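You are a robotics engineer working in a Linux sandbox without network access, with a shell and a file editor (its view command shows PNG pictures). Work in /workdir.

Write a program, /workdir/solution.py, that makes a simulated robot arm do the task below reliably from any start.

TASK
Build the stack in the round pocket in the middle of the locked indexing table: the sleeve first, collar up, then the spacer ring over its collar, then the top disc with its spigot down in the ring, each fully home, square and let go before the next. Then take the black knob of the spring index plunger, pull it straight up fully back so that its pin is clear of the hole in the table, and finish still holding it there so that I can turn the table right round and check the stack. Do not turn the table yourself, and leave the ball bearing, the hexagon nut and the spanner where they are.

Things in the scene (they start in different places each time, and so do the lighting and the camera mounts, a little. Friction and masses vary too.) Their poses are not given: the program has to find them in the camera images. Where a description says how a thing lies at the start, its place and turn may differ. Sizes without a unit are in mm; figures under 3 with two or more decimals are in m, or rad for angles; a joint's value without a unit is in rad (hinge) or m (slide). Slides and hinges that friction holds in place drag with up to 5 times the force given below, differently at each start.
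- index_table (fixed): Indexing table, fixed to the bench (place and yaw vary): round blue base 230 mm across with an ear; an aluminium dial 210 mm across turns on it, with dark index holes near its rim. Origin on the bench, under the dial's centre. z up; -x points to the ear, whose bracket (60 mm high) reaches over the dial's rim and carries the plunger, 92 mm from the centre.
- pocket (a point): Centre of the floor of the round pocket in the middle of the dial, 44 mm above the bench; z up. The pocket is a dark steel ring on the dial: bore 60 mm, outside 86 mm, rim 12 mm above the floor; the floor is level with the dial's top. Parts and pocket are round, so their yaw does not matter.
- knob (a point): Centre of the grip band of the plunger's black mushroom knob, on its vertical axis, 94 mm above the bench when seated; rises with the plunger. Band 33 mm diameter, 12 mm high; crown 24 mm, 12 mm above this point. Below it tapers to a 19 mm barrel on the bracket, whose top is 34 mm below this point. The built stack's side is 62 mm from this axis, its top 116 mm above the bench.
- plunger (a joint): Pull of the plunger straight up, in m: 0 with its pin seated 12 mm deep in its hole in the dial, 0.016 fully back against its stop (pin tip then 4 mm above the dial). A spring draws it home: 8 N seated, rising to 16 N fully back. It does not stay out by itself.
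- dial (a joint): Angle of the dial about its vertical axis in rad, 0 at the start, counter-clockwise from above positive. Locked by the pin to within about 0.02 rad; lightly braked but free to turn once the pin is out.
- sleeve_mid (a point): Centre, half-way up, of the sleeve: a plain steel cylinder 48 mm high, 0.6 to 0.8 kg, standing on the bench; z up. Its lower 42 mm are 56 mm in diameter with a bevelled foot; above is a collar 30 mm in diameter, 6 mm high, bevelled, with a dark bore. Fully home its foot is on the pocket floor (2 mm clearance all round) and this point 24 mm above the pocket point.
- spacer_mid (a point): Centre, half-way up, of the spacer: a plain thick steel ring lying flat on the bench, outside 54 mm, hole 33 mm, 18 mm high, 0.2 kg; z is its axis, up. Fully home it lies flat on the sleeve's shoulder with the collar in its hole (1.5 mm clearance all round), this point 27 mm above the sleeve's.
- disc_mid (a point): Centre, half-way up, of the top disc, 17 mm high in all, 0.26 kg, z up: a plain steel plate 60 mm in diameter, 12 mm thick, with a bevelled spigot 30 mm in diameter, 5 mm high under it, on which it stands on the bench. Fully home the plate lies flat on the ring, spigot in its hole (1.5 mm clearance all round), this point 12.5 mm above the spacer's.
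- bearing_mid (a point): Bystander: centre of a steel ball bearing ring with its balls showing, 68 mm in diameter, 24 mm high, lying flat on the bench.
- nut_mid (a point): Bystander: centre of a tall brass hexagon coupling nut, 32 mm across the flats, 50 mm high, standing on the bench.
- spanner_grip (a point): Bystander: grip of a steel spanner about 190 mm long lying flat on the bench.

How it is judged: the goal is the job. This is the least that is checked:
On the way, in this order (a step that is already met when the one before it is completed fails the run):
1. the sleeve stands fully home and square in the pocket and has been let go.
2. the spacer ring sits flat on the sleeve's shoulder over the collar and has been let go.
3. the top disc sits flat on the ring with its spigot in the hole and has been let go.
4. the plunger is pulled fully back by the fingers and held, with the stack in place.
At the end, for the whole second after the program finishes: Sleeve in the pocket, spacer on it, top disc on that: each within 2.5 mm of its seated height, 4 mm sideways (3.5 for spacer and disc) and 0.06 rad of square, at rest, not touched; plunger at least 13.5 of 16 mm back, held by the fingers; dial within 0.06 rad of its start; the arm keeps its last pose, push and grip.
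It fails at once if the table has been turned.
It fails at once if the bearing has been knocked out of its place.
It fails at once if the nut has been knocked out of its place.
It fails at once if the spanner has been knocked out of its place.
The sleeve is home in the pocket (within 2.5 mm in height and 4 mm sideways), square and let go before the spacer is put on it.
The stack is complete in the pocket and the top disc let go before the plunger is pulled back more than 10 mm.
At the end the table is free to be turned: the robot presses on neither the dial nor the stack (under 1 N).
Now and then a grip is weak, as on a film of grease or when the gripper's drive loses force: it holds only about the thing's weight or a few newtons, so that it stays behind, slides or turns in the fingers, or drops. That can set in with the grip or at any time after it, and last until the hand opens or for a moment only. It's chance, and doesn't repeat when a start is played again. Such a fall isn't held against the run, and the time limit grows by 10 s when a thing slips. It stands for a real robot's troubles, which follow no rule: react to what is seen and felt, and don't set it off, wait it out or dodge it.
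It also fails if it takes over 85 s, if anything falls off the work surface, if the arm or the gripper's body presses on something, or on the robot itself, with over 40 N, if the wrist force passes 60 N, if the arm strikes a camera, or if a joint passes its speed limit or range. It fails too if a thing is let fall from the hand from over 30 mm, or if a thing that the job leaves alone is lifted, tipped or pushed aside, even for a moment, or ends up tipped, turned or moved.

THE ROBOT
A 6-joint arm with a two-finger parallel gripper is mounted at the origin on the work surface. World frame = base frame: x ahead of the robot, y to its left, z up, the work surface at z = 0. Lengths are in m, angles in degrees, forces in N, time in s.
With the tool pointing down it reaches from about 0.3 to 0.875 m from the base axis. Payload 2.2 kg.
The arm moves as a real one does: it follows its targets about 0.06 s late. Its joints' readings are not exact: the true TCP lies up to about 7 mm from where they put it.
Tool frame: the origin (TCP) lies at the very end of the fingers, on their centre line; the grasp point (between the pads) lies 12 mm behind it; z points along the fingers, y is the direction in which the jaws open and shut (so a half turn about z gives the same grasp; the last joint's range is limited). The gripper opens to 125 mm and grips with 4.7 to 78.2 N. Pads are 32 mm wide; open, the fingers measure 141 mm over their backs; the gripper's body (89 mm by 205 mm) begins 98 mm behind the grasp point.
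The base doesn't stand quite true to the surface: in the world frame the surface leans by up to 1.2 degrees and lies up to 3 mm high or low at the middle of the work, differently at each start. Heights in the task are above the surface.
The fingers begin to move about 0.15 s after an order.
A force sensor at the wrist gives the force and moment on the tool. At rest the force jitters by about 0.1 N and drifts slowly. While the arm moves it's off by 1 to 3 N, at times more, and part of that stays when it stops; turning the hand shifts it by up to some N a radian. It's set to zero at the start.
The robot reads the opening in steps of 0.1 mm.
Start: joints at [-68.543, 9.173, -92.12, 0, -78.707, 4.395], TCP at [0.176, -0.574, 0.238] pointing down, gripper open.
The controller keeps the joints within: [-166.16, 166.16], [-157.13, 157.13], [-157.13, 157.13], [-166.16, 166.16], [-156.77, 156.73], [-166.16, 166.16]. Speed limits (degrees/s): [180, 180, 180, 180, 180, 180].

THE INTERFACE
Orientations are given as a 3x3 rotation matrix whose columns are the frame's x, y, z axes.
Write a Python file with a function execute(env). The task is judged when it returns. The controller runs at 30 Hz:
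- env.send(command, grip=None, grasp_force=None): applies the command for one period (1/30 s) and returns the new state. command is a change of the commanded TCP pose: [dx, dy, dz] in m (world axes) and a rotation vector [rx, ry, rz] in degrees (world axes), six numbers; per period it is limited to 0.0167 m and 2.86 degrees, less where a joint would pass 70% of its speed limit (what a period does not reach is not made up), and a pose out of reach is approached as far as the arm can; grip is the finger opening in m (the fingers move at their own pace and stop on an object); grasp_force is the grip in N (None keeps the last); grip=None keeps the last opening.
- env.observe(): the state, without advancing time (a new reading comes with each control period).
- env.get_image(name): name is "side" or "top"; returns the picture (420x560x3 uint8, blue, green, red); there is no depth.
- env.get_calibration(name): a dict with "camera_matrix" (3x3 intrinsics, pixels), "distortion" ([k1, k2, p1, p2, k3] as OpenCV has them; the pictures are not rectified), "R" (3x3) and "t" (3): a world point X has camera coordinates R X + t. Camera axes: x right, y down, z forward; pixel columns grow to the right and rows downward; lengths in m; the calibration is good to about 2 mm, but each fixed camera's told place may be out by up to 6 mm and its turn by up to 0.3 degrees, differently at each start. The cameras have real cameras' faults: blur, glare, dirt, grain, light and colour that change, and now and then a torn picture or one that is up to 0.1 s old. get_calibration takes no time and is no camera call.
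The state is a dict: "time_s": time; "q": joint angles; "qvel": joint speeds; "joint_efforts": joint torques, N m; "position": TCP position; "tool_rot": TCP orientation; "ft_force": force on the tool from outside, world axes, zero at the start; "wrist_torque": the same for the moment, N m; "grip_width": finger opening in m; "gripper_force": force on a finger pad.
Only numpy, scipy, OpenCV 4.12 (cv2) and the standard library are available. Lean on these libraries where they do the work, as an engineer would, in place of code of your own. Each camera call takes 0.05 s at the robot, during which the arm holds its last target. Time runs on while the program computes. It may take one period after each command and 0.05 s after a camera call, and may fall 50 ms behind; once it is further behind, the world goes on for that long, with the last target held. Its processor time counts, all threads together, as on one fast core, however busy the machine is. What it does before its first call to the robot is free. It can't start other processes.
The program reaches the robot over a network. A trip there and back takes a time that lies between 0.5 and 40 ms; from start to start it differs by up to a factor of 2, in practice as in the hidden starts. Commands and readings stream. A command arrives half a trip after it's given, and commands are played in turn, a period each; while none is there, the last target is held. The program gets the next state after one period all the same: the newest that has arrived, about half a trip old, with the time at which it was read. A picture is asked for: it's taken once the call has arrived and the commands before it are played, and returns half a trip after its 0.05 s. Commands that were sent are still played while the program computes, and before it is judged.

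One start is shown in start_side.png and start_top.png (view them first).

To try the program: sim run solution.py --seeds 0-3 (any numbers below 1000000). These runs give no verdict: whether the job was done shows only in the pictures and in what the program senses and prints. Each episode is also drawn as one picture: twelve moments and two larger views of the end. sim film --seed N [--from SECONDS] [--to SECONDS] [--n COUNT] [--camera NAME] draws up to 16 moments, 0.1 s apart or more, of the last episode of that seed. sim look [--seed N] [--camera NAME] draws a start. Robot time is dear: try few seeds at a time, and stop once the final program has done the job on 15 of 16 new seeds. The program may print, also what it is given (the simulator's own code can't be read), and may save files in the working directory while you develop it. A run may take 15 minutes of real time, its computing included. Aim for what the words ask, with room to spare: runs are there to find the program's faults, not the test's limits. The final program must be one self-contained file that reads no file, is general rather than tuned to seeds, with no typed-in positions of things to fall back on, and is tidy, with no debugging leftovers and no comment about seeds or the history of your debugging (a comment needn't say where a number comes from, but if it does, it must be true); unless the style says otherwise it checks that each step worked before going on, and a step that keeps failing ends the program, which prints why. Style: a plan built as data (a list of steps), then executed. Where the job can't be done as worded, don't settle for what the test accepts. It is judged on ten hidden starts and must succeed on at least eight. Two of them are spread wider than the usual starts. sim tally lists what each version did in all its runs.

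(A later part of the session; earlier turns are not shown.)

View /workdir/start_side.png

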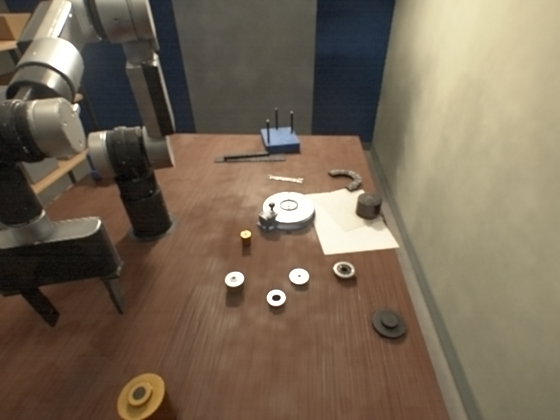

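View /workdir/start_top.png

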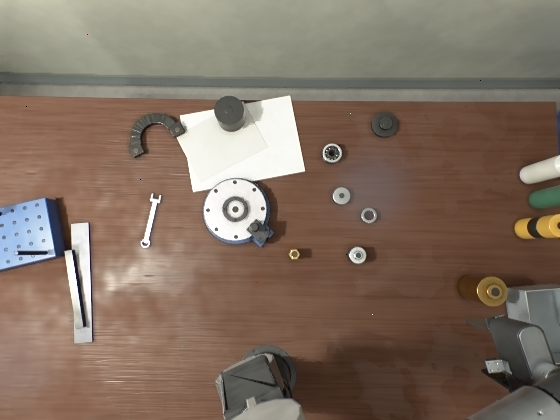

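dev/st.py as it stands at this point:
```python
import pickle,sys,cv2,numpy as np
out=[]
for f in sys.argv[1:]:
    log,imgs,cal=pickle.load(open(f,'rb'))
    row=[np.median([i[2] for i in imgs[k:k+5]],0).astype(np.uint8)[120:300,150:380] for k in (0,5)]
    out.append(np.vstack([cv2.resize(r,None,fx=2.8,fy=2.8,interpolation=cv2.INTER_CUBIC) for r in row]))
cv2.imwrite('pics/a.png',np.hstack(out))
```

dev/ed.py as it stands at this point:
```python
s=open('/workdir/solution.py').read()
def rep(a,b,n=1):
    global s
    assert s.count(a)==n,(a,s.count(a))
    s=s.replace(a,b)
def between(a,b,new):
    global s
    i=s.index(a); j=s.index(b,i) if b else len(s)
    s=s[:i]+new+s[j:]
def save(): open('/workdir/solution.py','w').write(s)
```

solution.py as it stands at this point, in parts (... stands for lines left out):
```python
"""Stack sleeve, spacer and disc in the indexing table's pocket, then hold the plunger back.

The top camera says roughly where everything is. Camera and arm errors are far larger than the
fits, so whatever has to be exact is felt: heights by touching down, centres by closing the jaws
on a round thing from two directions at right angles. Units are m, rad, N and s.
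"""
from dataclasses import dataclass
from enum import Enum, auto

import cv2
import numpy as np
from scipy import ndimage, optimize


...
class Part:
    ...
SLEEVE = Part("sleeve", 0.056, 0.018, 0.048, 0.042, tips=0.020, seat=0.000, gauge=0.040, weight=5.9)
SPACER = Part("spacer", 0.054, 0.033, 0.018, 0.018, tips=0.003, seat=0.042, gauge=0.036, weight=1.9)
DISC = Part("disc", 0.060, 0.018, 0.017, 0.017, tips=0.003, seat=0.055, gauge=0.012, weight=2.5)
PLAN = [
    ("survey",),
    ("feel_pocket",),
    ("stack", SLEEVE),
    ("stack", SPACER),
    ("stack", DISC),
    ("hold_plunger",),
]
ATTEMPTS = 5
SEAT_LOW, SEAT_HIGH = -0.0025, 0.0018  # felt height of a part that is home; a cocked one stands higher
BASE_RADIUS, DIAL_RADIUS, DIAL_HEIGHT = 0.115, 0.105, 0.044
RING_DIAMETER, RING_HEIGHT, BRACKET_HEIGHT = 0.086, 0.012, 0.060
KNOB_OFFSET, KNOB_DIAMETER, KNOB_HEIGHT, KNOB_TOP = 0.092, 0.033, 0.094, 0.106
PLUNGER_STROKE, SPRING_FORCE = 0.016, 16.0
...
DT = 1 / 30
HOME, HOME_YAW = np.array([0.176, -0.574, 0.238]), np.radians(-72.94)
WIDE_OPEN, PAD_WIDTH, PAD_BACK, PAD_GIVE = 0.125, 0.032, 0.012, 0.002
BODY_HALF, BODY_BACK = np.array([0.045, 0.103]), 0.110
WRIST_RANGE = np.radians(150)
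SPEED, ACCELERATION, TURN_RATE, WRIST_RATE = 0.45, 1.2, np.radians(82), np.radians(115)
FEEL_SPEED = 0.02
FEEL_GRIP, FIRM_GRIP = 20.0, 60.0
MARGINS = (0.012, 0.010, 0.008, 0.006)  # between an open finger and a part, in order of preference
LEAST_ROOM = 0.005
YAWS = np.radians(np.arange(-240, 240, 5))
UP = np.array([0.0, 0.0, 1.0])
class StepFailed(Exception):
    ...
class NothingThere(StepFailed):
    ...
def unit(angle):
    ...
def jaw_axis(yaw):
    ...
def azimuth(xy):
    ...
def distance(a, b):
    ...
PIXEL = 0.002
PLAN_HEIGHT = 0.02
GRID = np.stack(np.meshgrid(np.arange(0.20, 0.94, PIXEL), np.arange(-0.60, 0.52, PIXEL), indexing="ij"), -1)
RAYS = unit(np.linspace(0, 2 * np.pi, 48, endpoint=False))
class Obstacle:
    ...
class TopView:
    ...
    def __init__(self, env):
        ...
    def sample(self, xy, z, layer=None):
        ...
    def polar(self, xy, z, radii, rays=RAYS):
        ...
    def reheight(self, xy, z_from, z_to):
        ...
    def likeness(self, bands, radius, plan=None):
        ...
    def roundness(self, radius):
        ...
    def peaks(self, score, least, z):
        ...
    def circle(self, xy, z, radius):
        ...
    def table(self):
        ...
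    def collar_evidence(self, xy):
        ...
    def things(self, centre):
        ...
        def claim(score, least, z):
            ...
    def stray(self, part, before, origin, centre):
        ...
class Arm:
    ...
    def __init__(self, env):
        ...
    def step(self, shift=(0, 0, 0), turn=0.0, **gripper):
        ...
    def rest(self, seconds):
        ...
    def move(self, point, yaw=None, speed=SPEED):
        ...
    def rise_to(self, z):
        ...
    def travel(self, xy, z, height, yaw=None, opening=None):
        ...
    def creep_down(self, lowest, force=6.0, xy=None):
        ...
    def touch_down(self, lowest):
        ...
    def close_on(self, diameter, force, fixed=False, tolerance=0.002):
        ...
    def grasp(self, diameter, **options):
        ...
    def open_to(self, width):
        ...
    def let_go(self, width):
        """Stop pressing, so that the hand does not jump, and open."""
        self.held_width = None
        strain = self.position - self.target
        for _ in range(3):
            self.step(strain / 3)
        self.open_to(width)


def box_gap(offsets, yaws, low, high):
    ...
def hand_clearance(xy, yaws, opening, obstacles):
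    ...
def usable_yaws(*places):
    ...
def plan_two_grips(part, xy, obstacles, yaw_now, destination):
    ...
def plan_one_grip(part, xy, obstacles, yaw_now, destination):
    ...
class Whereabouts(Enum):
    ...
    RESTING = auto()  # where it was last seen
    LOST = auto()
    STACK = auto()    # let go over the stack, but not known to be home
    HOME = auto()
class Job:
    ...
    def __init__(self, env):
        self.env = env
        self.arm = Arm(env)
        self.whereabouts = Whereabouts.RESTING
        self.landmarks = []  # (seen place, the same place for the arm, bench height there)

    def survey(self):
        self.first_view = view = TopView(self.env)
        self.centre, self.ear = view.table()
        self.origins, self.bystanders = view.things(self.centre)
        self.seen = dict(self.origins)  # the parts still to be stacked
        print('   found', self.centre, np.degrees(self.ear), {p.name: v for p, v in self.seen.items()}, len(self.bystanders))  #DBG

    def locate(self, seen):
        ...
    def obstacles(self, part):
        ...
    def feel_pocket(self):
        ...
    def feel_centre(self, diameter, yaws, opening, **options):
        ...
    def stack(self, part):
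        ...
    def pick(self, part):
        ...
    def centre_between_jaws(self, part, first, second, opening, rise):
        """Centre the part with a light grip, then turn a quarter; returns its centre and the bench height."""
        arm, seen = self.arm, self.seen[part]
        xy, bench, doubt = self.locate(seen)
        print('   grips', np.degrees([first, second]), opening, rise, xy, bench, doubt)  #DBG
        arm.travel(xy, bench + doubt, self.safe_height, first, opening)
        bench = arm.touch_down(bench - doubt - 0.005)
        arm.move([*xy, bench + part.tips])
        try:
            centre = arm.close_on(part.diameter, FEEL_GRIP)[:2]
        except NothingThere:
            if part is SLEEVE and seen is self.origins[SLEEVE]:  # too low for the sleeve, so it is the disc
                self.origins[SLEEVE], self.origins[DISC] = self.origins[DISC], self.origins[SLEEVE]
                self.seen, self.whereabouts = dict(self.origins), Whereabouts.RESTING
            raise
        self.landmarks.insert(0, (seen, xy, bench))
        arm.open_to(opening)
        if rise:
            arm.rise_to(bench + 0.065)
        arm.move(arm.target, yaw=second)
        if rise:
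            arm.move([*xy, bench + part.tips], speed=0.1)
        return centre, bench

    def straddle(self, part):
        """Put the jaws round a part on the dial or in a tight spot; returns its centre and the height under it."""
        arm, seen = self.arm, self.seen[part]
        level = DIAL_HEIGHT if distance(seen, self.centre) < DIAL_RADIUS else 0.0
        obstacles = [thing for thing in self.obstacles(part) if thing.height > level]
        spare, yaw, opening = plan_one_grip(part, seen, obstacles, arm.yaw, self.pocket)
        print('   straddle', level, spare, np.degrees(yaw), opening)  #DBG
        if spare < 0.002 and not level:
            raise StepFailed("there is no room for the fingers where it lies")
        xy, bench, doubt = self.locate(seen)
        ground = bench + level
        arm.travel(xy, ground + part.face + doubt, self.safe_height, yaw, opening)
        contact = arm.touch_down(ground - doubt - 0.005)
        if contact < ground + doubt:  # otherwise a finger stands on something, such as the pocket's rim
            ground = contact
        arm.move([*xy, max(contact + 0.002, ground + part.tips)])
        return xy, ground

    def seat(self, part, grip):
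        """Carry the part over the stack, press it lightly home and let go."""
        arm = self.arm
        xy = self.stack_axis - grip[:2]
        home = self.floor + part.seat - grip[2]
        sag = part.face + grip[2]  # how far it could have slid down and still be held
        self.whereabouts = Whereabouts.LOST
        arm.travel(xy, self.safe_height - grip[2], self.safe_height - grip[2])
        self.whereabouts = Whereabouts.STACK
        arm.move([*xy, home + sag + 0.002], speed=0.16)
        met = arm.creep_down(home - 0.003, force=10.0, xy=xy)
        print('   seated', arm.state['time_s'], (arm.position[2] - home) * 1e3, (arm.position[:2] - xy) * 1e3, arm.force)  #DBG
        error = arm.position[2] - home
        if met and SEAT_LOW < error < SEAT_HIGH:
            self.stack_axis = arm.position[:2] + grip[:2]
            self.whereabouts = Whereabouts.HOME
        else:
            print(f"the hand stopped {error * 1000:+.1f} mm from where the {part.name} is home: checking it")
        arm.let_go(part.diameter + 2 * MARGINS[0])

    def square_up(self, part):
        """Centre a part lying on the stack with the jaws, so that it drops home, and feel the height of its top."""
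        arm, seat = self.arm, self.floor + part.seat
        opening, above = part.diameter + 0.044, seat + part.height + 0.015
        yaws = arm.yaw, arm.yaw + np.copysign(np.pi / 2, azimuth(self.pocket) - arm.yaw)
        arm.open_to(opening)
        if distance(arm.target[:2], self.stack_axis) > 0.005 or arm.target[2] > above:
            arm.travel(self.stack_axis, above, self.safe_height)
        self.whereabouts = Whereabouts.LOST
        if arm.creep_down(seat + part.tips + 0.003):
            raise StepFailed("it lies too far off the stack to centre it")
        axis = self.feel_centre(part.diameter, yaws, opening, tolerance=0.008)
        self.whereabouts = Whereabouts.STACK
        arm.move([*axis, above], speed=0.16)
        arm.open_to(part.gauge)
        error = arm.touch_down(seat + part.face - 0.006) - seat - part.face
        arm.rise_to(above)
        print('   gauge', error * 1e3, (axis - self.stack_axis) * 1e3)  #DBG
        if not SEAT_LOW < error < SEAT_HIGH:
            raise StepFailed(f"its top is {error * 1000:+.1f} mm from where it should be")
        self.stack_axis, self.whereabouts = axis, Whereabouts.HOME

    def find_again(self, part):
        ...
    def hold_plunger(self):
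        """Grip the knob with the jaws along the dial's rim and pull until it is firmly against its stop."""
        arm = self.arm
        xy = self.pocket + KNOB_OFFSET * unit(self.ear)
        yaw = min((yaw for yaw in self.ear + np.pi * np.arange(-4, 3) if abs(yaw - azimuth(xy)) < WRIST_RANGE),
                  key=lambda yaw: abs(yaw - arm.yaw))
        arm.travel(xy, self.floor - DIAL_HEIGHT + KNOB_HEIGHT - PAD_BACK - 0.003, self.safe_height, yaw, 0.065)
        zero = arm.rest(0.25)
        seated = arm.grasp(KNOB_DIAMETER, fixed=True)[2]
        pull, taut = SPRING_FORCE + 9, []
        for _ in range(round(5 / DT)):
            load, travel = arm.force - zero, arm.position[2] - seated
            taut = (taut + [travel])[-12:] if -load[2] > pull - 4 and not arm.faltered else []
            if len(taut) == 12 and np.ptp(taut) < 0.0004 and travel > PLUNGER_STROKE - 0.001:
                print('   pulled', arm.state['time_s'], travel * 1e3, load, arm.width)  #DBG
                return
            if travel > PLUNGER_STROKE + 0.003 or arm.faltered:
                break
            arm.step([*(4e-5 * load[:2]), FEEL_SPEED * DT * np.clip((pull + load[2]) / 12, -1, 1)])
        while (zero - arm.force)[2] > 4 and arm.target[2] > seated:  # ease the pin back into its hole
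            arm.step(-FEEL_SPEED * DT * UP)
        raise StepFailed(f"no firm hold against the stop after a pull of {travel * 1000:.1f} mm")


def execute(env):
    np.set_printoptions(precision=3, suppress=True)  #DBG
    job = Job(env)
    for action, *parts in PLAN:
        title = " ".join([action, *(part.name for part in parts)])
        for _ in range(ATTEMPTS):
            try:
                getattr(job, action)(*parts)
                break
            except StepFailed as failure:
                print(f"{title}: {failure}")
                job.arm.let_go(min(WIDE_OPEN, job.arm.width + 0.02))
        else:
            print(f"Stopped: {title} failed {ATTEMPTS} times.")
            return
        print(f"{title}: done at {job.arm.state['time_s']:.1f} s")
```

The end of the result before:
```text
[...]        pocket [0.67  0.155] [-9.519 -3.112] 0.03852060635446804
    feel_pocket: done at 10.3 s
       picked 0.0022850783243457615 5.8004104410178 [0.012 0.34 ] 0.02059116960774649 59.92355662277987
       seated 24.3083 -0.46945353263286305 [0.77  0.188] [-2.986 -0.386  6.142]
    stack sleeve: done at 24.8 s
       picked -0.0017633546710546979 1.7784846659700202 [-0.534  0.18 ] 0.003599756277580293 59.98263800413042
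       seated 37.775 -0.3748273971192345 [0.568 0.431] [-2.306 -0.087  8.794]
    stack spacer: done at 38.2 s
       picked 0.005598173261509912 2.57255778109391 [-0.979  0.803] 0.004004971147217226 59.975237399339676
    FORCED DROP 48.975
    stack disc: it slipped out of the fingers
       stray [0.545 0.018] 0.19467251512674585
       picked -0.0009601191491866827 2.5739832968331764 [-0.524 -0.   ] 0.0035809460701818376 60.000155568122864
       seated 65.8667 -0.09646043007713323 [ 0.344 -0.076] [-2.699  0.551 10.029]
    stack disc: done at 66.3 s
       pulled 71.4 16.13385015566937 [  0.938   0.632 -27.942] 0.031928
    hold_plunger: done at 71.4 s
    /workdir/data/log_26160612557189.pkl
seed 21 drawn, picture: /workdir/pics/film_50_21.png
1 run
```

```bash
cd /workdir; for v in "1 SLEEVE 0.052" "2 DISC 0.066"; do set -- $v; cat solution.py - dev/tail.py > dev/d$1.py <<E

_seat=Job.seat; ST={'n':0}
def seat(self,part,grip):
    if part is $2 and not ST['n']:
        ST['n']=1; arm=self.arm; self.whereabouts=Whereabouts.LOST
        h=self.safe_height-grip[2]
        arm.travel(self.pocket+$3*unit(self.ear+2.0),h,h); arm.open_to(arm.width+.005)
        raise StepFailed('FORCED DROP')
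    _seat(self,part,grip)
Job.seat=seat
E
done
(sim run dev/d1.py --seeds 17; sim run dev/d2.py --seeds 18) | grep -v -e grips
```

```text
seed 17: ran (69.08 s, 0.68 s of it while the program computed)
  peaks (forces smoothed over 0.04 s; joint_speed as a share of its limit): {'wrist_N': 11.93, 'joint_speed': 0.45}
  printed:
       found [0.649 0.097] 157.2460704160264 {'spacer': array([ 0.375, -0.312]), 'disc': array([ 0.57 , -0.195]), 'sleeve': array([ 0.549, -0.404])} 2
    survey: done at 0.0 s
       close t=7.0 w=86.3 gf=20.0 d=[0.672 0.548 0.466] F=[ 2.955  0.592 -7.38 ]
       close t=9.6 w=86.3 gf=20.0 d=[ 0.647 -0.791  0.572] F=[ 0.685 -3.566 -0.488]
       pocket [0.652 0.094] [ 2.345 -2.888] 0.04306554388179037
    feel_pocket: done at 9.9 s
       close t=16.3 w=55.6 gf=20.0 d=[0.038 0.209 0.758] F=[-0.394  0.032  1.347]
       close t=18.9 w=55.1 gf=60.0 d=[0.063 0.777 0.192] F=[-0.291 -0.393  0.001]
       picked -0.00861902916549119 7.2239145794003985 [-0.026 -0.568] 0.020191872206127275 59.98263286339352
    stack sleeve: FORCED DROP
       stray None None
       close t=33.5 w=44.0 gf=0.0 d=[-0.08   0.225  0.174] F=[-0.042  0.264  0.076]
    stack sleeve: the jaws closed on nothing
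       stray None None
       close t=44.7 w=44.0 gf=0.0 d=[-0.114  0.328  0.153] F=[0.054 0.461 0.052]
    stack sleeve: the jaws closed on nothing
       stray None None
       close t=56.0 w=44.0 gf=0.0 d=[-0.081  0.22   0.166] F=[-0.014  0.62  -0.131]
    stack sleeve: the jaws closed on nothing
       stray None None
       close t=67.3 w=44.0 gf=0.0 d=[-0.098  0.285  0.158] F=[-0.165  0.239 -0.153]
    stack sleeve: the jaws closed on nothing
    Stopped: stack sleeve failed 5 times.
    /workdir/data/log_26284617765609.pkl
seed 17 drawn, picture: /workdir/pics/film_51_17.png
1 run
seed 18: ran (66.81 s, 0.42 s of it while the program computed)
  peaks (forces smoothed over 0.04 s; joint_speed as a share of its limit): {'wrist_N': 28.74, 'joint_speed': 0.54}
  printed:
       found [0.477 0.061] 108.31447384119437 {'spacer': array([ 0.382, -0.293]), 'disc': array([ 0.55 , -0.181]), 'sleeve': array([ 0.536, -0.329])} 2
    survey: done at 0.0 s
       close t=6.6 w=86.4 gf=19.9 d=[-0.887  0.405 -0.065] F=[ 1.737 -0.649 -7.747]
       close t=9.2 w=86.3 gf=20.0 d=[-0.437 -0.788  0.301] F=[-0.403 -6.501  4.25 ]
       pocket [0.473 0.061] [-4.523 -0.211] 0.04204653192219369
    feel_pocket: done at 9.6 s
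       close t=15.3 w=55.6 gf=20.0 d=[0.252 0.595 0.653] F=[0.142 0.199 0.441]
       close t=17.8 w=55.1 gf=60.0 d=[0.038 0.392 0.438] F=[ 0.391 -0.13   0.193]
       picked -0.0025461256567119155 6.856899278146732 [0.214 0.203] 0.020437801000738533 59.982856506771896
       seated 23.2667 0.14599930700616437 [1.168 0.143] [-2.767 -0.594 10.786]
    stack sleeve: done at 23.7 s
       close t=28.9 w=53.7 gf=20.0 d=[-0.418  0.688  0.074] F=[ 0.404 -0.639 -0.794]
       close t=31.5 w=52.9 gf=60.0 d=[0.131 0.353 0.6  ] F=[-0.031 -0.312 -0.604]
       picked -0.004601632746923769 2.029264071147539 [-0.548  0.335] 0.0035997077849157875 59.98574461757691
       seated 36.3667 -0.1712362939225026 [ 1.081 -0.174] [-2.823 -0.222 14.173]
    stack spacer: done at 36.8 s
       close t=41.5 w=59.5 gf=20.0 d=[-0.479  0.485  0.017] F=[ 0.068 -0.516 -0.983]
       close t=44.1 w=59.0 gf=60.0 d=[0.144 0.338 0.65 ] F=[ 0.483 -0.307 -0.307]
       picked -0.0017355597155367056 2.6890580365462666 [-0.623  0.146] 0.003650277464414424 59.9943408742547
    stack disc: FORCED DROP
       stray [0.426 0.009] 0.07261288844433811
       straddle 0.044 -0.0153890951676834 -135.0 0.08399999999999999
       close t=56.8 w=59.0 gf=60.0 d=[-0.005  0.369  0.417] F=[-0.025  0.163 -0.486]
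       picked 0.040973666165154535 2.4329674916230033 [ 0.005 -0.369] 0.00341748904617023 59.99960593879223
       seated 60.3167 -0.4106661776433901 [1.077 0.01 ] [-2.694  0.304 13.371]
    stack disc: done at 60.8 s
       close t=64.1 w=31.9 gf=60.0 d=[-0.826 -0.012  0.229] F=[-2.948 -0.953  0.873]
       pulled 65.45 16.107704863212987 [  0.612   1.25  -25.195] 0.031928
    hold_plunger: done at 65.5 s
    /workdir/data/log_26397745979706.pkl
seed 18 drawn, picture: /workdir/pics/film_52_18.png
1 run
```

```bash
cd /workdir; python3 dev/st.py data/log_26284617765609.pkl data/log_26397745979706.pkl
```

View /workdir/pics/a.png

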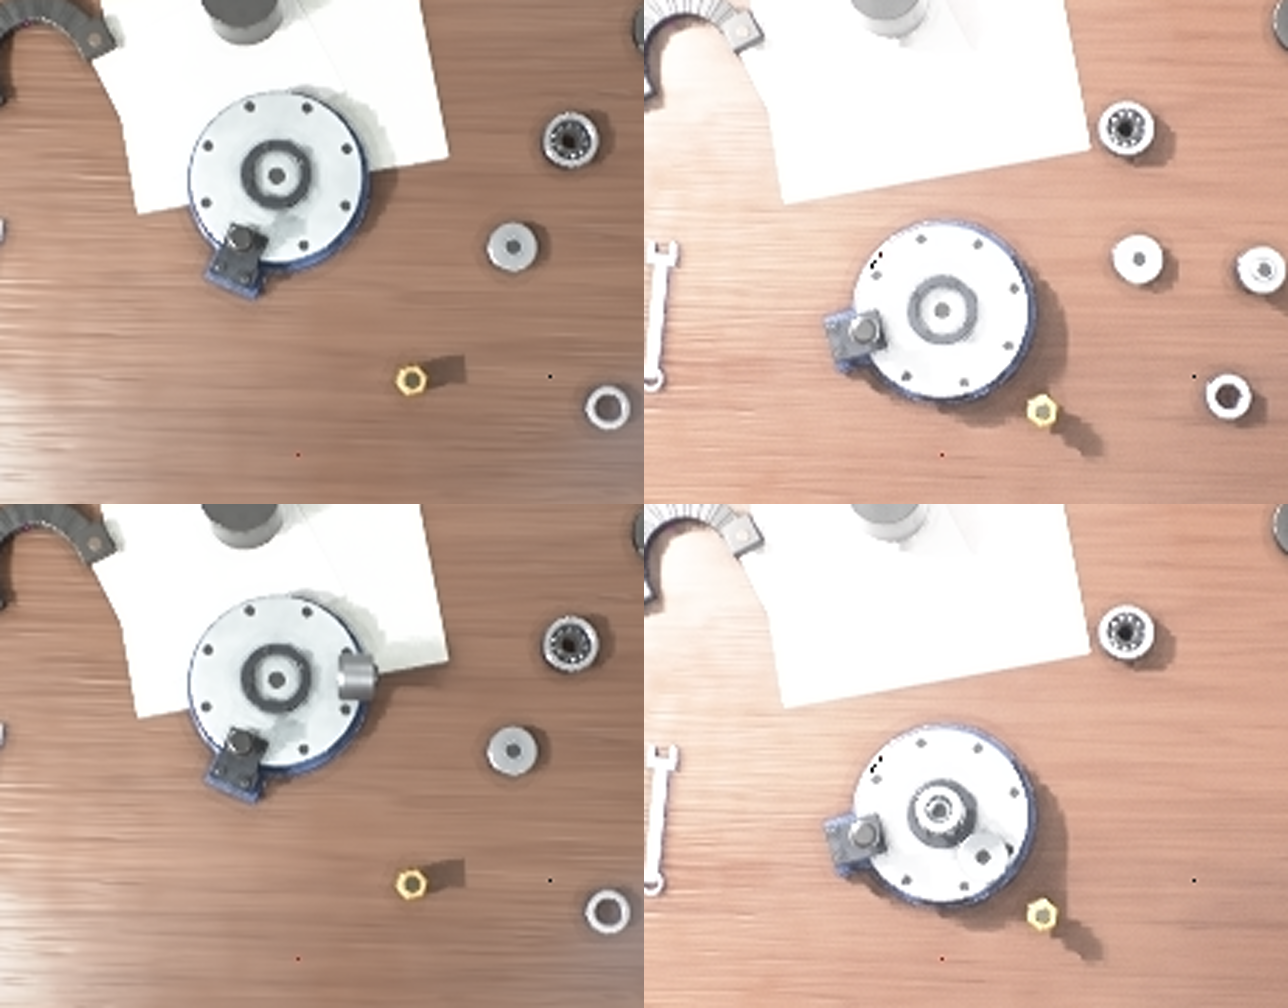

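```bash
cd /workdir; cat > dev/edit8.py <<'E'
from ed import *
import ed
rep('''        obstacles = [thing for thing in self.obstacles(part) if thing.height > level]
''','''        obstacles = [replace(thing, height=thing.height - level) for thing in self.obstacles(part) if thing.height > level]
''')
rep('import dataclass\n','import dataclass, replace\n')
rep('''        arm.travel(xy, self.safe_height - grip[2], self.safe_height - grip[2])
''','''        height = self.highest_on_way(part) + sag + 0.007 - grip[2]
        arm.travel(xy, height, height)
''')
rep('''    def seat(self, part, grip):
''','''    def highest_on_way(self, part):
        """Top of the tallest thing that the part and the fingers pass over on their way to the stack."""
        way = np.linspace(self.seen[part], self.centre, 60)
        tallest = max(thing.height for thing in self.obstacles(part)
                      if distance(way, thing.xy).min() < thing.radius + part.diameter / 2 + 0.03)
        return max(self.floor - DIAL_HEIGHT, self.locate(self.seen[part])[1]) + max(tallest, BRACKET_HEIGHT)

    def seat(self, part, grip):
''')
rep('strain = self.position - self.target','strain = np.clip(self.position - self.target, -0.004, 0.004)')
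ed.s=''.join(l for l in ed.s.splitlines(True) if '#DBG' not in l)
rep('''            self.stack_axis = arm.position[:2] + grip[:2]
''','''            print(f"the {part.name} is home, within {abs(error) * 1000:.1f} mm of the expected height")
            self.stack_axis = arm.position[:2] + grip[:2]
''')
rep('''        self.stack_axis, self.whereabouts = axis''','''        print(f"the {part.name} is home, its top within {abs(error) * 1000:.1f} mm of the expected height")
        self.stack_axis, self.whereabouts = axis''')
rep('''PLUNGER_STROKE - 0.001:
''','''PLUNGER_STROKE - 0.001:
                print(f"the plunger is held {travel * 1000:.1f} mm back with {-load[2]:.0f} N")
''')
rep('''        print(f"{title}: done at {job.arm.state['time_s']:.1f} s")''','''        print(f"{title}: done")''')
rep('''        self.landmarks = []  # (seen place, the same place for the arm, bench height there)
''','''        self.first_view = self.centre = self.ear = None  # the table as seen: dial centre, direction of the plunger
        self.origins = {}      # where each part was seen at the start
        self.seen = {}         # where each part still to be stacked was seen last
        self.bystanders = []
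        self.floor = self.pocket = self.stack_axis = self.safe_height = None  # the table as felt
        self.landmarks = []    # (seen place, the same place for the arm, bench height there)
''')
rep("dict(self.origins)  # the parts still to be stacked","dict(self.origins)")
save()
E
(cd dev; python3 edit8.py); cat solution.py; awk 'length>120' solution.py
```

```text
"""Stack sleeve, spacer and disc in the indexing table's pocket, then hold the plunger back.

The top camera says roughly where everything is. Camera and arm errors are far larger than the
fits, so whatever has to be exact is felt: heights by touching down, centres by closing the jaws
on a round thing from two directions at right angles. Units are m, rad, N and s.
"""
from dataclasses import dataclass, replace
from enum import Enum, auto

import cv2
import numpy as np
from scipy import ndimage, optimize


# ---------------------------------------------------------------- the job

@dataclass(frozen=True)
class Part:
    name: str
    diameter: float
    bore: float      # the dark hole seen from above
    height: float
    face: float      # height of the top of the cylinder that is gripped
    tips: float      # height of the fingertips when gripping it
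    seat: float      # height of its underside above the pocket floor when home
    gauge: float     # jaw opening that puts the fingertips on that face
    weight: float    # at least


SLEEVE = Part("sleeve", 0.056, 0.018, 0.048, 0.042, tips=0.020, seat=0.000, gauge=0.040, weight=5.9)
SPACER = Part("spacer", 0.054, 0.033, 0.018, 0.018, tips=0.003, seat=0.042, gauge=0.036, weight=1.9)
DISC = Part("disc", 0.060, 0.018, 0.017, 0.017, tips=0.003, seat=0.055, gauge=0.012, weight=2.5)

PLAN = [
    ("survey",),
    ("feel_pocket",),
    ("stack", SLEEVE),
    ("stack", SPACER),
    ("stack", DISC),
    ("hold_plunger",),
]
ATTEMPTS = 5
SEAT_LOW, SEAT_HIGH = -0.0025, 0.0018  # felt height of a part that is home; a cocked one stands higher

BASE_RADIUS, DIAL_RADIUS, DIAL_HEIGHT = 0.115, 0.105, 0.044
RING_DIAMETER, RING_HEIGHT, BRACKET_HEIGHT = 0.086, 0.012, 0.060
KNOB_OFFSET, KNOB_DIAMETER, KNOB_HEIGHT, KNOB_TOP = 0.092, 0.033, 0.094, 0.106
PLUNGER_STROKE, SPRING_FORCE = 0.016, 16.0

# ---------------------------------------------------------------- the robot

DT = 1 / 30
HOME, HOME_YAW = np.array([0.176, -0.574, 0.238]), np.radians(-72.94)
WIDE_OPEN, PAD_WIDTH, PAD_BACK, PAD_GIVE = 0.125, 0.032, 0.012, 0.002
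BODY_HALF, BODY_BACK = np.array([0.045, 0.103]), 0.110
WRIST_RANGE = np.radians(150)
SPEED, ACCELERATION, TURN_RATE, WRIST_RATE = 0.45, 1.2, np.radians(82), np.radians(115)
FEEL_SPEED = 0.02
FEEL_GRIP, FIRM_GRIP = 20.0, 60.0
MARGINS = (0.012, 0.010, 0.008, 0.006)  # between an open finger and a part, in order of preference
LEAST_ROOM = 0.005
YAWS = np.radians(np.arange(-240, 240, 5))
UP = np.array([0.0, 0.0, 1.0])


class StepFailed(Exception):
    """A step did not have the intended result."""


class NothingThere(StepFailed):
    """The fingers met nothing where something should be."""


def unit(angle):
    return np.stack([np.cos(angle), np.sin(angle)], -1)


def jaw_axis(yaw):
    return unit(yaw - np.pi / 2)


def azimuth(xy):
    return np.arctan2(xy[1], xy[0])


def distance(a, b):
    return np.linalg.norm(a - b, axis=-1)


# ---------------------------------------------------------------- seeing

PIXEL = 0.002
PLAN_HEIGHT = 0.02
GRID = np.stack(np.meshgrid(np.arange(0.20, 0.94, PIXEL), np.arange(-0.60, 0.52, PIXEL), indexing="ij"), -1)
RAYS = unit(np.linspace(0, 2 * np.pi, 48, endpoint=False))


@dataclass
class Obstacle:
    xy: np.ndarray
    radius: float
    height: float


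class TopView:
    """A picture from the top camera, read in world coordinates."""

    def __init__(self, env):
        image = np.median([env.get_image("top") for _ in range(5)], axis=0).astype(np.float32)
        self.cal = env.get_calibration("top")
        self.eye = -self.cal["R"].T @ self.cal["t"]
        self.grey = image[..., :2].mean(-1)  # without red, steel stands out best from the bench
        self.yellow = image[..., 1] - image[..., 0]
        self.plan = self.sample(GRID, PLAN_HEIGHT)
        slope = cv2.Sobel(self.plan, cv2.CV_32F, 0, 1, scale=1 / 8) + 1j * cv2.Sobel(self.plan, cv2.CV_32F, 1, 0, scale=1 / 8)
        self.edges = slope ** 2 / (np.abs(slope) ** 2 + 9)  # doubled direction, so that an edge's sign drops out

    def sample(self, xy, z, layer=None):
        """Picture values at a 2-D array of points in the level plane at height z."""
        rot, matrix = self.cal["R"], self.cal["camera_matrix"]
        k1, k2, p1, p2, k3 = self.cal["distortion"]
        x, y, depth = np.moveaxis(xy @ rot[:, :2].T + rot[:, 2] * z + self.cal["t"], -1, 0)
        x, y = x / depth, y / depth
        r2 = x * x + y * y
        radial = 1 + r2 * (k1 + r2 * (k2 + r2 * k3))
        u = matrix[0, 0] * (x * radial + 2 * p1 * x * y + p2 * (r2 + 2 * x * x)) + matrix[0, 2]
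        v = matrix[1, 1] * (y * radial + 2 * p2 * x * y + p1 * (r2 + 2 * y * y)) + matrix[1, 2]
        return cv2.remap(self.grey if layer is None else layer, u.astype(np.float32), v.astype(np.float32),
                         cv2.INTER_CUBIC, borderMode=cv2.BORDER_REPLICATE)

    def polar(self, xy, z, radii, rays=RAYS):
        return self.sample(xy + rays[:, None] * np.asarray(radii)[:, None], z)

    def reheight(self, xy, z_from, z_to):
        """The point at height z_to on the line of sight through xy at height z_from."""
        return self.eye[:2] + (xy - self.eye[:2]) * (self.eye[2] - z_to) / (self.eye[2] - z_from)

    def likeness(self, bands, radius, plan=None):
        """Map of how much each place looks like bright rings (r0, r1) on a dark disc of this radius."""
        steps = np.arange(-round(radius / PIXEL), round(radius / PIXEL) + 1) * PIXEL
        r = np.hypot(*np.meshgrid(steps, steps))
        template = sum(np.clip(np.minimum(r - r0, r1 - r) / 0.003 + 0.5, 0, 1) for r0, r1 in bands)
        score = cv2.matchTemplate(self.plan if plan is None else plan, template.astype(np.float32),
                                  cv2.TM_CCOEFF_NORMED, mask=(r <= radius).astype(np.float32))
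        return np.pad(np.where(np.abs(score) <= 1, score, 0), len(steps) // 2)

    def roundness(self, radius):
        """Map of how complete a circle of edges, light or dark, runs round each place."""
        steps = np.arange(-20, 21) * PIXEL
        offset = steps[:, None] + 1j * steps
        weight = np.clip(1 - np.abs(np.abs(offset) - radius) / 0.002, 0, 1)
        kernel = weight * np.exp(2j * np.angle(offset)) / weight.sum()
        return cv2.filter2D(self.edges.real, -1, kernel.real) + cv2.filter2D(self.edges.imag, -1, kernel.imag)

    def peaks(self, score, least, z):
        """The peaks of such a map as places at height z, best first."""
        peaks = (score > least) & (score == cv2.dilate(score, np.ones((21, 21))))
        return list(self.reheight(GRID[peaks][np.argsort(-score[peaks])], PLAN_HEIGHT, z))

    def circle(self, xy, z, radius):
        """Centre and radius of a round edge, whichever side of it is brighter."""
        for _ in range(2):
            radii = radius + np.linspace(-0.0045, 0.0045, 37)
            slope = ndimage.gaussian_filter1d(self.polar(xy, z, radii), 4, axis=1, order=1, mode="nearest")
            edge = xy + RAYS * radii[np.abs(slope).argmax(1), None]
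            fit = optimize.least_squares(lambda p: distance(edge, p[:2]) - p[2], [*xy, radius],
                                         loss="cauchy", f_scale=0.0007, x_scale=0.001).x
            xy, radius = fit[:2], fit[2]
        return xy, radius

    def table(self):
        """Centre of the dial and the direction from there to the plunger."""
        found = self.peaks(self.likeness([(0.010, 0.030), (RING_DIAMETER / 2, 1)], 0.056), 0.55, DIAL_HEIGHT)
        if not found:
            raise StepFailed("the indexing table is not to be seen")
        centre, _ = self.circle(found[0], DIAL_HEIGHT, 0.010)
        angles = np.radians(np.arange(0, 360, 0.5))
        rim = self.polar(centre, DIAL_HEIGHT, np.arange(0.080, 0.099, 0.002), unit(angles))
        ear = angles[ndimage.uniform_filter1d(rim.mean(1), 50, mode="wrap").argmin()]
        # The dark bracket gives the direction roughly; the pin sits in one of eight evenly spaced holes.
        track = rim[:, 5:8].mean(1)
        holes = (ndimage.grey_closing(track, 30, mode="wrap") - track) * (np.cos(angles - ear) < np.cos(0.5))
        return centre, ear + np.angle(np.sum(holes ** 2 * np.exp(8j * (angles - ear)))) / 8

    def collar_evidence(self, xy):
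        """Higher for the sleeve than for the disc: it looks smaller, and its collar shows as a groove."""
        xy, radius = self.circle(xy, DISC.face, 0.029)
        bore, _ = self.circle(xy, DISC.face, DISC.bore / 2)
        core, groove, face = np.median(self.polar(bore, DISC.face, [0.002, 0.016, 0.023]), axis=0)
        return (0.0292 - radius) / 0.0008 + ((face - groove) / max(face - core, 1) - 0.1) / 0.1

    def things(self, centre):
        """Centres of the three parts, and the bystanders near them; the bench under them may be dark or white."""
        free = distance(GRID, self.reheight(centre, DIAL_HEIGHT, PLAN_HEIGHT)) > BASE_RADIUS

        def claim(score, least, z):
            """The best place still free, as a list of one or none."""
            found = self.peaks(score * free, least, z)[:1]
            for xy in found:
                free[distance(GRID, self.reheight(xy, z, PLAN_HEIGHT)) < 0.035] = False
            return found

        race = (self.likeness([(0.026, 1)], 0.032) + self.roundness(0.026) + self.roundness(0.034)) / 3
        bystanders = [Obstacle(xy, 0.034, 0.024) for xy in claim(race, 0.58, 0.024)]
        plate = (2 * self.likeness([(DISC.bore / 2, 1)], 0.024) + self.roundness(DISC.bore / 2) + self.roundness(0.029)) / 4
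        plates = claim(plate, 0.55, DISC.face) + claim(plate, 0.55, DISC.face)
        brass = self.likeness([(0.009, 0.018)], 0.026, self.sample(GRID, PLAN_HEIGHT, self.yellow))
        bystanders += [Obstacle(xy, 0.019, 0.050) for xy in claim(brass, 0.6, 0.050)]
        rings = claim((self.roundness(SPACER.bore / 2) + self.roundness(SPACER.diameter / 2)) / 2, 0.42, DISC.face)
        if len(plates + rings) < 3:
            raise StepFailed("the three parts are not all to be seen on the bench")
        places = zip((SPACER, DISC, SLEEVE), rings + sorted(plates, key=self.collar_evidence))
        return {part: self.circle(self.reheight(xy, DISC.face, part.face), part.face, part.diameter / 2)[0]
                for part, xy in places}, bystanders

    def stray(self, part, before, origin, centre):
        """Centre of a part that has left its origin since the view before; None if it is nowhere or on the stack."""
        now, then = (view.likeness([(part.bore / 2, 1)], 0.024) for view in (self, before))
        then[distance(GRID, self.reheight(origin, part.height, PLAN_HEIGHT)) < 0.02] = 0
        now[now < cv2.dilate(then, np.ones((3, 3))) + 0.15] = 0
        now[distance(GRID, self.reheight(centre, DIAL_HEIGHT + part.seat + part.height, PLAN_HEIGHT)) < 0.02] = 0
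        found = self.peaks(now, 0.65, part.height)
        if not found:
            return None
        raised = self.reheight(found[0], part.height, DIAL_HEIGHT + part.height)
        if distance(raised, centre) < DIAL_RADIUS:
            return self.circle(raised, DIAL_HEIGHT + part.height, part.bore / 2)[0]
        return self.circle(found[0], part.height, part.bore / 2)[0]


# ---------------------------------------------------------------- moving and feeling

class Arm:
    """The arm with its tool pointing down: a target position and yaw, and the latest readings."""

    def __init__(self, env):
        self.env = env
        self.state = env.observe()
        self.target, self.yaw = HOME.copy(), HOME_YAW
        self.held_width = None  # while set, every period checks that the thing is still in the jaws
        self.faltered = False   # the grip has been weak at some time since it was taken

    position = property(lambda self: self.state["position"])
    force = property(lambda self: self.state["ft_force"])
    width = property(lambda self: self.state["grip_width"])

    def step(self, shift=(0, 0, 0), turn=0.0, **gripper):
        self.state = self.env.send([*shift, 0, 0, np.degrees(turn)], **gripper)
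        self.target = self.target + shift
        self.yaw += turn
        if self.held_width is not None:
            self.faltered |= self.state["gripper_force"] < 0.85 * FIRM_GRIP
            if abs(self.width - self.held_width) > 0.004:
                self.held_width = None
                raise StepFailed("it slipped out of the fingers")

    def rest(self, seconds):
        """Stand still; returns the mean force of the last few periods."""
        forces = []
        for _ in range(round(seconds / DT)):
            self.step()
            forces.append(self.force)
        return np.mean(forces[-4:], axis=0)

    def move(self, point, yaw=None, speed=SPEED):
        """Go in a straight line, starting and stopping smoothly."""
        shift = np.asarray(point) - self.target
        turn = 0.0 if yaw is None else yaw - self.yaw
        length, swing = np.linalg.norm(shift), azimuth(point) - azimuth(self.target)
        cruise = max(length / speed, abs(turn) / TURN_RATE, (abs(turn - swing) + 0.6 * abs(swing)) / WRIST_RATE, DT)
        ramp = np.clip(np.sqrt(2 * length / ACCELERATION), 0.36, max(0.42, 1.6 * speed / ACCELERATION))
        profile = np.convolve(np.ones(int(np.ceil(cruise / DT))), np.hanning(round(ramp / DT) + 2)[1:-1])
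        for share in profile / profile.sum():
            self.step(share * shift, share * turn)

    def rise_to(self, z):
        if z > self.target[2] + 0.001:
            self.move([*self.target[:2], z], speed=0.22)

    def travel(self, xy, z, height, yaw=None, opening=None):
        """Go up to a safe height, set the jaws, go across, and down to z."""
        self.rise_to(height)
        self.step(grip=opening)
        self.move([*xy, height], yaw)
        if distance(self.position, self.target) > 0.008:  # near its limits the controller drops part of a move
            self.rest(0.4)
            goal_yaw, reached = self.yaw, azimuth(self.state["tool_rot"][:, 0])
            self.target, self.yaw = self.position, goal_yaw + (reached - goal_yaw + np.pi) % (2 * np.pi) - np.pi
            self.move([*xy, height], goal_yaw, speed=0.1)
        if z < height:
            self.move([*xy, z], speed=0.16)

    def creep_down(self, lowest, force=6.0, xy=None):
        """Lower slowly, if asked steering onto xy; True if something pushes back above the lowest height."""
        zero = self.rest(0.17)
        trim, pressed = np.zeros(2), 0
        while pressed < 3:
            if self.position[2] < lowest:
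                return False
            load = self.force - zero
            pressed = pressed + 1 if load[2] > 0.7 * force else 0
            steer = np.zeros(2)
            if np.linalg.norm(load) < 2.5:
                zero = zero + 0.1 * load
                if xy is not None:
                    steer = np.clip(trim + 0.1 * (xy - self.position[:2]), -0.003, 0.003) - trim
            trim += steer
            self.step([*steer, -FEEL_SPEED * DT * np.clip(1 - load[2] / force, -1, 1)])
< truncated lines 309-368 >
...hing.radius)
        if thing.height > BODY_BACK - 0.015:
            gaps.append(box_gap(offset, yaws, [0, 0], BODY_HALF) - thing.radius)
    return np.hstack(gaps).min(1)


def usable_yaws(*places):
    """Which of YAWS the last joint allows at all of these places."""
    return np.all([np.abs(YAWS - azimuth(xy)) < WRIST_RANGE for xy in places], axis=0)


def plan_two_grips(part, xy, obstacles, yaw_now, destination):
    """Room to spare, two yaws at right angles, the opening, and whether to rise for the turn between them."""
    quarter_turn = round(np.pi / 2 / (YAWS[1] - YAWS[0]))
    can_carry = set(np.flatnonzero(usable_yaws(xy, destination)))
    options = []
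    for margin in MARGINS:
        opening = part.diameter + 2 * margin
        room = np.minimum(hand_clearance(xy, YAWS, opening, obstacles), margin)
        for first in np.flatnonzero(usable_yaws(xy)):
            for second in {first - quarter_turn, first + quarter_turn} & can_carry:
                swept = room[min(first, second):max(first, second) + 1].min()
                for rise, spare in ((False, swept), (True, min(room[first], room[second]))):
                    merit = spare - 0.003 * rise - 0.0006 * abs(YAWS[first] - yaw_now)
                    options.append((merit, spare, YAWS[first], YAWS[second], opening, rise))
    return max(options)[1:]


def plan_one_grip(part, xy, obstacles, yaw_now, destination):
    """Room to spare, yaw and opening."""
    yaws = YAWS[usable_yaws(xy, destination)]
    options = []
    for margin in MARGINS:
        opening = part.diameter + 2 * margin
        for yaw, gap in zip(yaws, hand_clearance(xy, yaws, opening, obstacles)):
            spare = min(gap, margin)
            options.append((spare + 0.1 * min(gap, 0.02) - 0.0003 * abs(yaw - yaw_now), spare, yaw, opening))
    return max(options)[1:]


# ---------------------------------------------------------------- the steps

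class Whereabouts(Enum):
    """What is known of the part being stacked; a new attempt carries on from there."""
    RESTING = auto()  # where it was last seen
    LOST = auto()
    STACK = auto()    # let go over the stack, but not known to be home
    HOME = auto()


class Job:
    """Places 'seen' are the camera's; the others are in the arm's own readings."""

    def __init__(self, env):
        self.env = env
        self.arm = Arm(env)
        self.whereabouts = Whereabouts.RESTING
        self.first_view = self.centre = self.ear = None  # the table as seen: dial centre, direction of the plunger
        self.origins = {}      # where each part was seen at the start
        self.seen = {}         # where each part still to be stacked was seen last
        self.bystanders = []
        self.floor = self.pocket = self.stack_axis = self.safe_height = None  # the table as felt
        self.landmarks = []    # (seen place, the same place for the arm, bench height there)

    def survey(self):
        self.first_view = view = TopView(self.env)
        self.centre, self.ear = view.table()
        self.origins, self.bystanders = view.things(self.centre)
        self.seen = dict(self.origins)

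    def locate(self, seen):
        """A seen place for the arm, the bench height there and how uncertain that height is."""
        mark, felt, bench = min(self.landmarks, key=lambda landmark: distance(landmark[0], seen))
        return seen + felt - mark, bench, 0.004 + 0.028 * distance(mark, seen)

    def obstacles(self, part):
        ear = unit(self.ear)
        return (self.bystanders
                + [Obstacle(xy, other.diameter / 2, other.height) for other, xy in self.seen.items() if other != part]
                + [Obstacle(self.centre, BASE_RADIUS, DIAL_HEIGHT),
                   Obstacle(self.centre, RING_DIAMETER / 2, DIAL_HEIGHT + max(RING_HEIGHT, part.seat + 0.006)),
                   Obstacle(self.centre + 0.098 * ear, 0.030, BRACKET_HEIGHT),
                   Obstacle(self.centre + 0.120 * ear, 0.040, BRACKET_HEIGHT),
                   Obstacle(self.centre + KNOB_OFFSET * ear, KNOB_DIAMETER / 2, KNOB_TOP)])

    def feel_pocket(self):
        """Touch the dial for its height, then close on the pocket ring, passing either side of the plunger."""
        arm = self.arm
        pairs = [self.ear + np.pi / 2 + half * np.pi + side * np.array([1, 3]) * np.pi / 4
                 for side in (-1, 1) for half in range(-4, 2)]
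        yaws = min((pair for pair in pairs if np.abs(pair - azimuth(self.centre)).max() < WRIST_RANGE),
                   key=lambda pair: abs(pair[0] - arm.yaw))
        arm.travel(self.centre, DIAL_HEIGHT + RING_HEIGHT + 0.012, KNOB_TOP + 0.05, yaws[0], WIDE_OPEN)
        self.floor = arm.touch_down(DIAL_HEIGHT - 0.025)
        self.safe_height = self.floor - DIAL_HEIGHT + KNOB_TOP + 0.03
        arm.move([*self.centre, self.floor + 0.005])
        self.pocket = self.stack_axis = self.feel_centre(RING_DIAMETER, yaws, WIDE_OPEN, fixed=True)
        self.landmarks.append((self.centre, self.pocket, self.floor - DIAL_HEIGHT))

    def feel_centre(self, diameter, yaws, opening, **options):
        """Close on a round thing at two yaws at right angles; each tells its centre along the jaws."""
        arm, centre = self.arm, np.zeros(2)
        for yaw in yaws:
            if abs(yaw - arm.yaw) > 0.01:
                arm.move(arm.target, yaw=yaw)
            centre += jaw_axis(yaw) * (jaw_axis(yaw) @ arm.close_on(diameter, FEEL_GRIP, **options)[:2])
            arm.open_to(opening)
        return centre

    def stack(self, part):
        if self.whereabouts is Whereabouts.LOST:
            self.find_again(part)
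        if self.whereabouts is Whereabouts.RESTING:
            self.seat(part, self.pick(part))
        if self.whereabouts is Whereabouts.STACK:
            self.square_up(part)
        del self.seen[part]
        self.whereabouts = Whereabouts.RESTING

    def pick(self, part):
        """Take the part firmly and lift it a little; returns its underside's centre relative to the TCP."""
        arm = self.arm
        spare, *grips = plan_two_grips(part, self.seen[part], self.obstacles(part), arm.yaw, self.pocket)
        self.whereabouts = Whereabouts.LOST
        if spare >= LEAST_ROOM:
            centre, ground = self.centre_between_jaws(part, *grips)
        else:
            centre, ground = self.straddle(part)
        opening, pose = arm.width, arm.target
        for _ in range(ATTEMPTS):
            empty = arm.rest(0.2)
            hand = arm.grasp(part.diameter, tolerance=0.004)
            arm.move(arm.target + 0.007 * UP)
            weight = (empty - arm.rest(0.2))[2]
            if weight > 0.55 * part.weight and not arm.faltered:
                along_pads = unit(arm.yaw)
                return np.append(along_pads * (along_pads @ (centre - hand[:2])), ground - hand[2])
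            print(f"the grip on the {part.name} is weak: putting it back to grip again")
            arm.creep_down(hand[2] + 0.002)
            arm.let_go(opening)
            arm.move(pose)
        raise StepFailed("no grip on it is strong enough")

    def centre_between_jaws(self, part, first, second, opening, rise):
        """Centre the part with a light grip, then turn a quarter; returns its centre and the bench height."""
        arm, seen = self.arm, self.seen[part]
        xy, bench, doubt = self.locate(seen)
        arm.travel(xy, bench + doubt, self.safe_height, first, opening)
        bench = arm.touch_down(bench - doubt - 0.005)
        arm.move([*xy, bench + part.tips])
        try:
            centre = arm.close_on(part.diameter, FEEL_GRIP)[:2]
        except NothingThere:
            if part is SLEEVE and seen is self.origins[SLEEVE]:  # too low for the sleeve, so it is the disc
                self.origins[SLEEVE], self.origins[DISC] = self.origins[DISC], self.origins[SLEEVE]
                self.seen, self.whereabouts = dict(self.origins), Whereabouts.RESTING
            raise
        self.landmarks.insert(0, (seen, xy, bench))
        arm.open_to(opening)
        if rise:
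            arm.rise_to(bench + 0.065)
        arm.move(arm.target, yaw=second)
        if rise:
            arm.move([*xy, bench + part.tips], speed=0.1)
        return centre, bench

    def straddle(self, part):
        """Put the jaws round a part on the dial or in a tight spot; returns its centre and the height under it."""
        arm, seen = self.arm, self.seen[part]
        level = DIAL_HEIGHT if distance(seen, self.centre) < DIAL_RADIUS else 0.0
        obstacles = [replace(thing, height=thing.height - level) for thing in self.obstacles(part) if thing.height > level]
        spare, yaw, opening = plan_one_grip(part, seen, obstacles, arm.yaw, self.pocket)
        if spare < 0.002 and not level:
            raise StepFailed("there is no room for the fingers where it lies")
        xy, bench, doubt = self.locate(seen)
        ground = bench + level
        arm.travel(xy, ground + part.face + doubt, self.safe_height, yaw, opening)
        contact = arm.touch_down(ground - doubt - 0.005)
        if contact < ground + doubt:  # otherwise a finger stands on something, such as the pocket's rim
            ground = contact
        arm.move([*xy, max(contact + 0.002, ground + part.tips)])
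        return xy, ground

    def highest_on_way(self, part):
        """Top of the tallest thing that the part and the fingers pass over on their way to the stack."""
        way = np.linspace(self.seen[part], self.centre, 60)
        tallest = max(thing.height for thing in self.obstacles(part)
                      if distance(way, thing.xy).min() < thing.radius + part.diameter / 2 + 0.03)
        return max(self.floor - DIAL_HEIGHT, self.locate(self.seen[part])[1]) + max(tallest, BRACKET_HEIGHT)

    def seat(self, part, grip):
        """Carry the part over the stack, press it lightly home and let go."""
        arm = self.arm
        xy = self.stack_axis - grip[:2]
        home = self.floor + part.seat - grip[2]
        sag = part.face + grip[2]  # how far it could have slid down and still be held
        self.whereabouts = Whereabouts.LOST
        height = self.highest_on_way(part) + sag + 0.007 - grip[2]
        arm.travel(xy, height, height)
        self.whereabouts = Whereabouts.STACK
        arm.move([*xy, home + sag + 0.002], speed=0.16)
        met = arm.creep_down(home - 0.003, force=10.0, xy=xy)
        error = arm.position[2] - home
        if met and SEAT_LOW < error < SEAT_HIGH:
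            print(f"the {part.name} is home, within {abs(error) * 1000:.1f} mm of the expected height")
            self.stack_axis = arm.position[:2] + grip[:2]
            self.whereabouts = Whereabouts.HOME
        else:
            print(f"the hand stopped {error * 1000:+.1f} mm from where the {part.name} is home: checking it")
        arm.let_go(part.diameter + 2 * MARGINS[0])

    def square_up(self, part):
        """Centre a part lying on the stack with the jaws, so that it drops home, and feel the height of its top."""
        arm, seat = self.arm, self.floor + part.seat
        opening, above = part.diameter + 0.044, seat + part.height + 0.015
        yaws = arm.yaw, arm.yaw + np.copysign(np.pi / 2, azimuth(self.pocket) - arm.yaw)
        arm.open_to(opening)
        if distance(arm.target[:2], self.stack_axis) > 0.005 or arm.target[2] > above:
            arm.travel(self.stack_axis, above, self.safe_height)
        self.whereabouts = Whereabouts.LOST
        if arm.creep_down(seat + part.tips + 0.003):
            raise StepFailed("it lies too far off the stack to centre it")
        axis = self.feel_centre(part.diameter, yaws, opening, tolerance=0.008)
        self.whereabouts = Whereabouts.STACK
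        arm.move([*axis, above], speed=0.16)
        arm.open_to(part.gauge)
        error = arm.touch_down(seat + part.face - 0.006) - seat - part.face
        arm.rise_to(above)
        if not SEAT_LOW < error < SEAT_HIGH:
            raise StepFailed(f"its top is {error * 1000:+.1f} mm from where it should be")
        print(f"the {part.name} is home, its top within {abs(error) * 1000:.1f} mm of the expected height")
        self.stack_axis, self.whereabouts = axis, Whereabouts.HOME

    def find_again(self, part):
        """Move out of the picture and look for the part."""
        self.arm.travel(HOME[:2], HOME[2], HOME[2], HOME_YAW)
        seen = TopView(self.env).stray(part, self.first_view, self.origins[part], self.centre)
        if seen is None:
            self.whereabouts = Whereabouts.STACK
        else:
            self.seen[part], self.whereabouts = seen, Whereabouts.RESTING

    def hold_plunger(self):
        """Grip the knob with the jaws along the dial's rim and pull until it is firmly against its stop."""
        arm = self.arm
        xy = self.pocket + KNOB_OFFSET * unit(self.ear)
        yaw = min((yaw for yaw in self.ear + np.pi * np.arange(-4, 3) if abs(yaw - azimuth(xy)) < WRIST_RANGE),
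                  key=lambda yaw: abs(yaw - arm.yaw))
        arm.travel(xy, self.floor - DIAL_HEIGHT + KNOB_HEIGHT - PAD_BACK - 0.003, self.safe_height, yaw, 0.065)
        zero = arm.rest(0.25)
        seated = arm.grasp(KNOB_DIAMETER, fixed=True)[2]
        pull, taut = SPRING_FORCE + 9, []
        for _ in range(round(5 / DT)):
            load, travel = arm.force - zero, arm.position[2] - seated
            taut = (taut + [travel])[-12:] if -load[2] > pull - 4 and not arm.faltered else []
            if len(taut) == 12 and np.ptp(taut) < 0.0004 and travel > PLUNGER_STROKE - 0.001:
                print(f"the plunger is held {travel * 1000:.1f} mm back with {-load[2]:.0f} N")
                return
            if travel > PLUNGER_STROKE + 0.003 or arm.faltered:
                break
            arm.step([*(4e-5 * load[:2]), FEEL_SPEED * DT * np.clip((pull + load[2]) / 12, -1, 1)])
        while (zero - arm.force)[2] > 4 and arm.target[2] > seated:  # ease the pin back into its hole
            arm.step(-FEEL_SPEED * DT * UP)
        raise StepFailed(f"no firm hold against the stop after a pull of {travel * 1000:.1f} mm")


def execute(env):
    job = Job(env)
    for action, *parts in PLAN:
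        title = " ".join([action, *(part.name for part in parts)])
        for _ in range(ATTEMPTS):
            try:
                getattr(job, action)(*parts)
                break
            except StepFailed as failure:
                print(f"{title}: {failure}")
                job.arm.let_go(min(WIDE_OPEN, job.arm.width + 0.02))
        else:
            print(f"Stopped: {title} failed {ATTEMPTS} times.")
            return
        print(f"{title}: done")
        slope = cv2.Sobel(self.plan, cv2.CV_32F, 0, 1, scale=1 / 8) + 1j * cv2.Sobel(self.plan, cv2.CV_32F, 1, 0, scale=1 / 8)
        plate = (2 * self.likeness([(DISC.bore / 2, 1)], 0.024) + self.roundness(DISC.bore / 2) + self.roundness(0.029)) / 4
        obstacles = [replace(thing, height=thing.height - level) for thing in self.obstacles(part) if thing.height > level]
```

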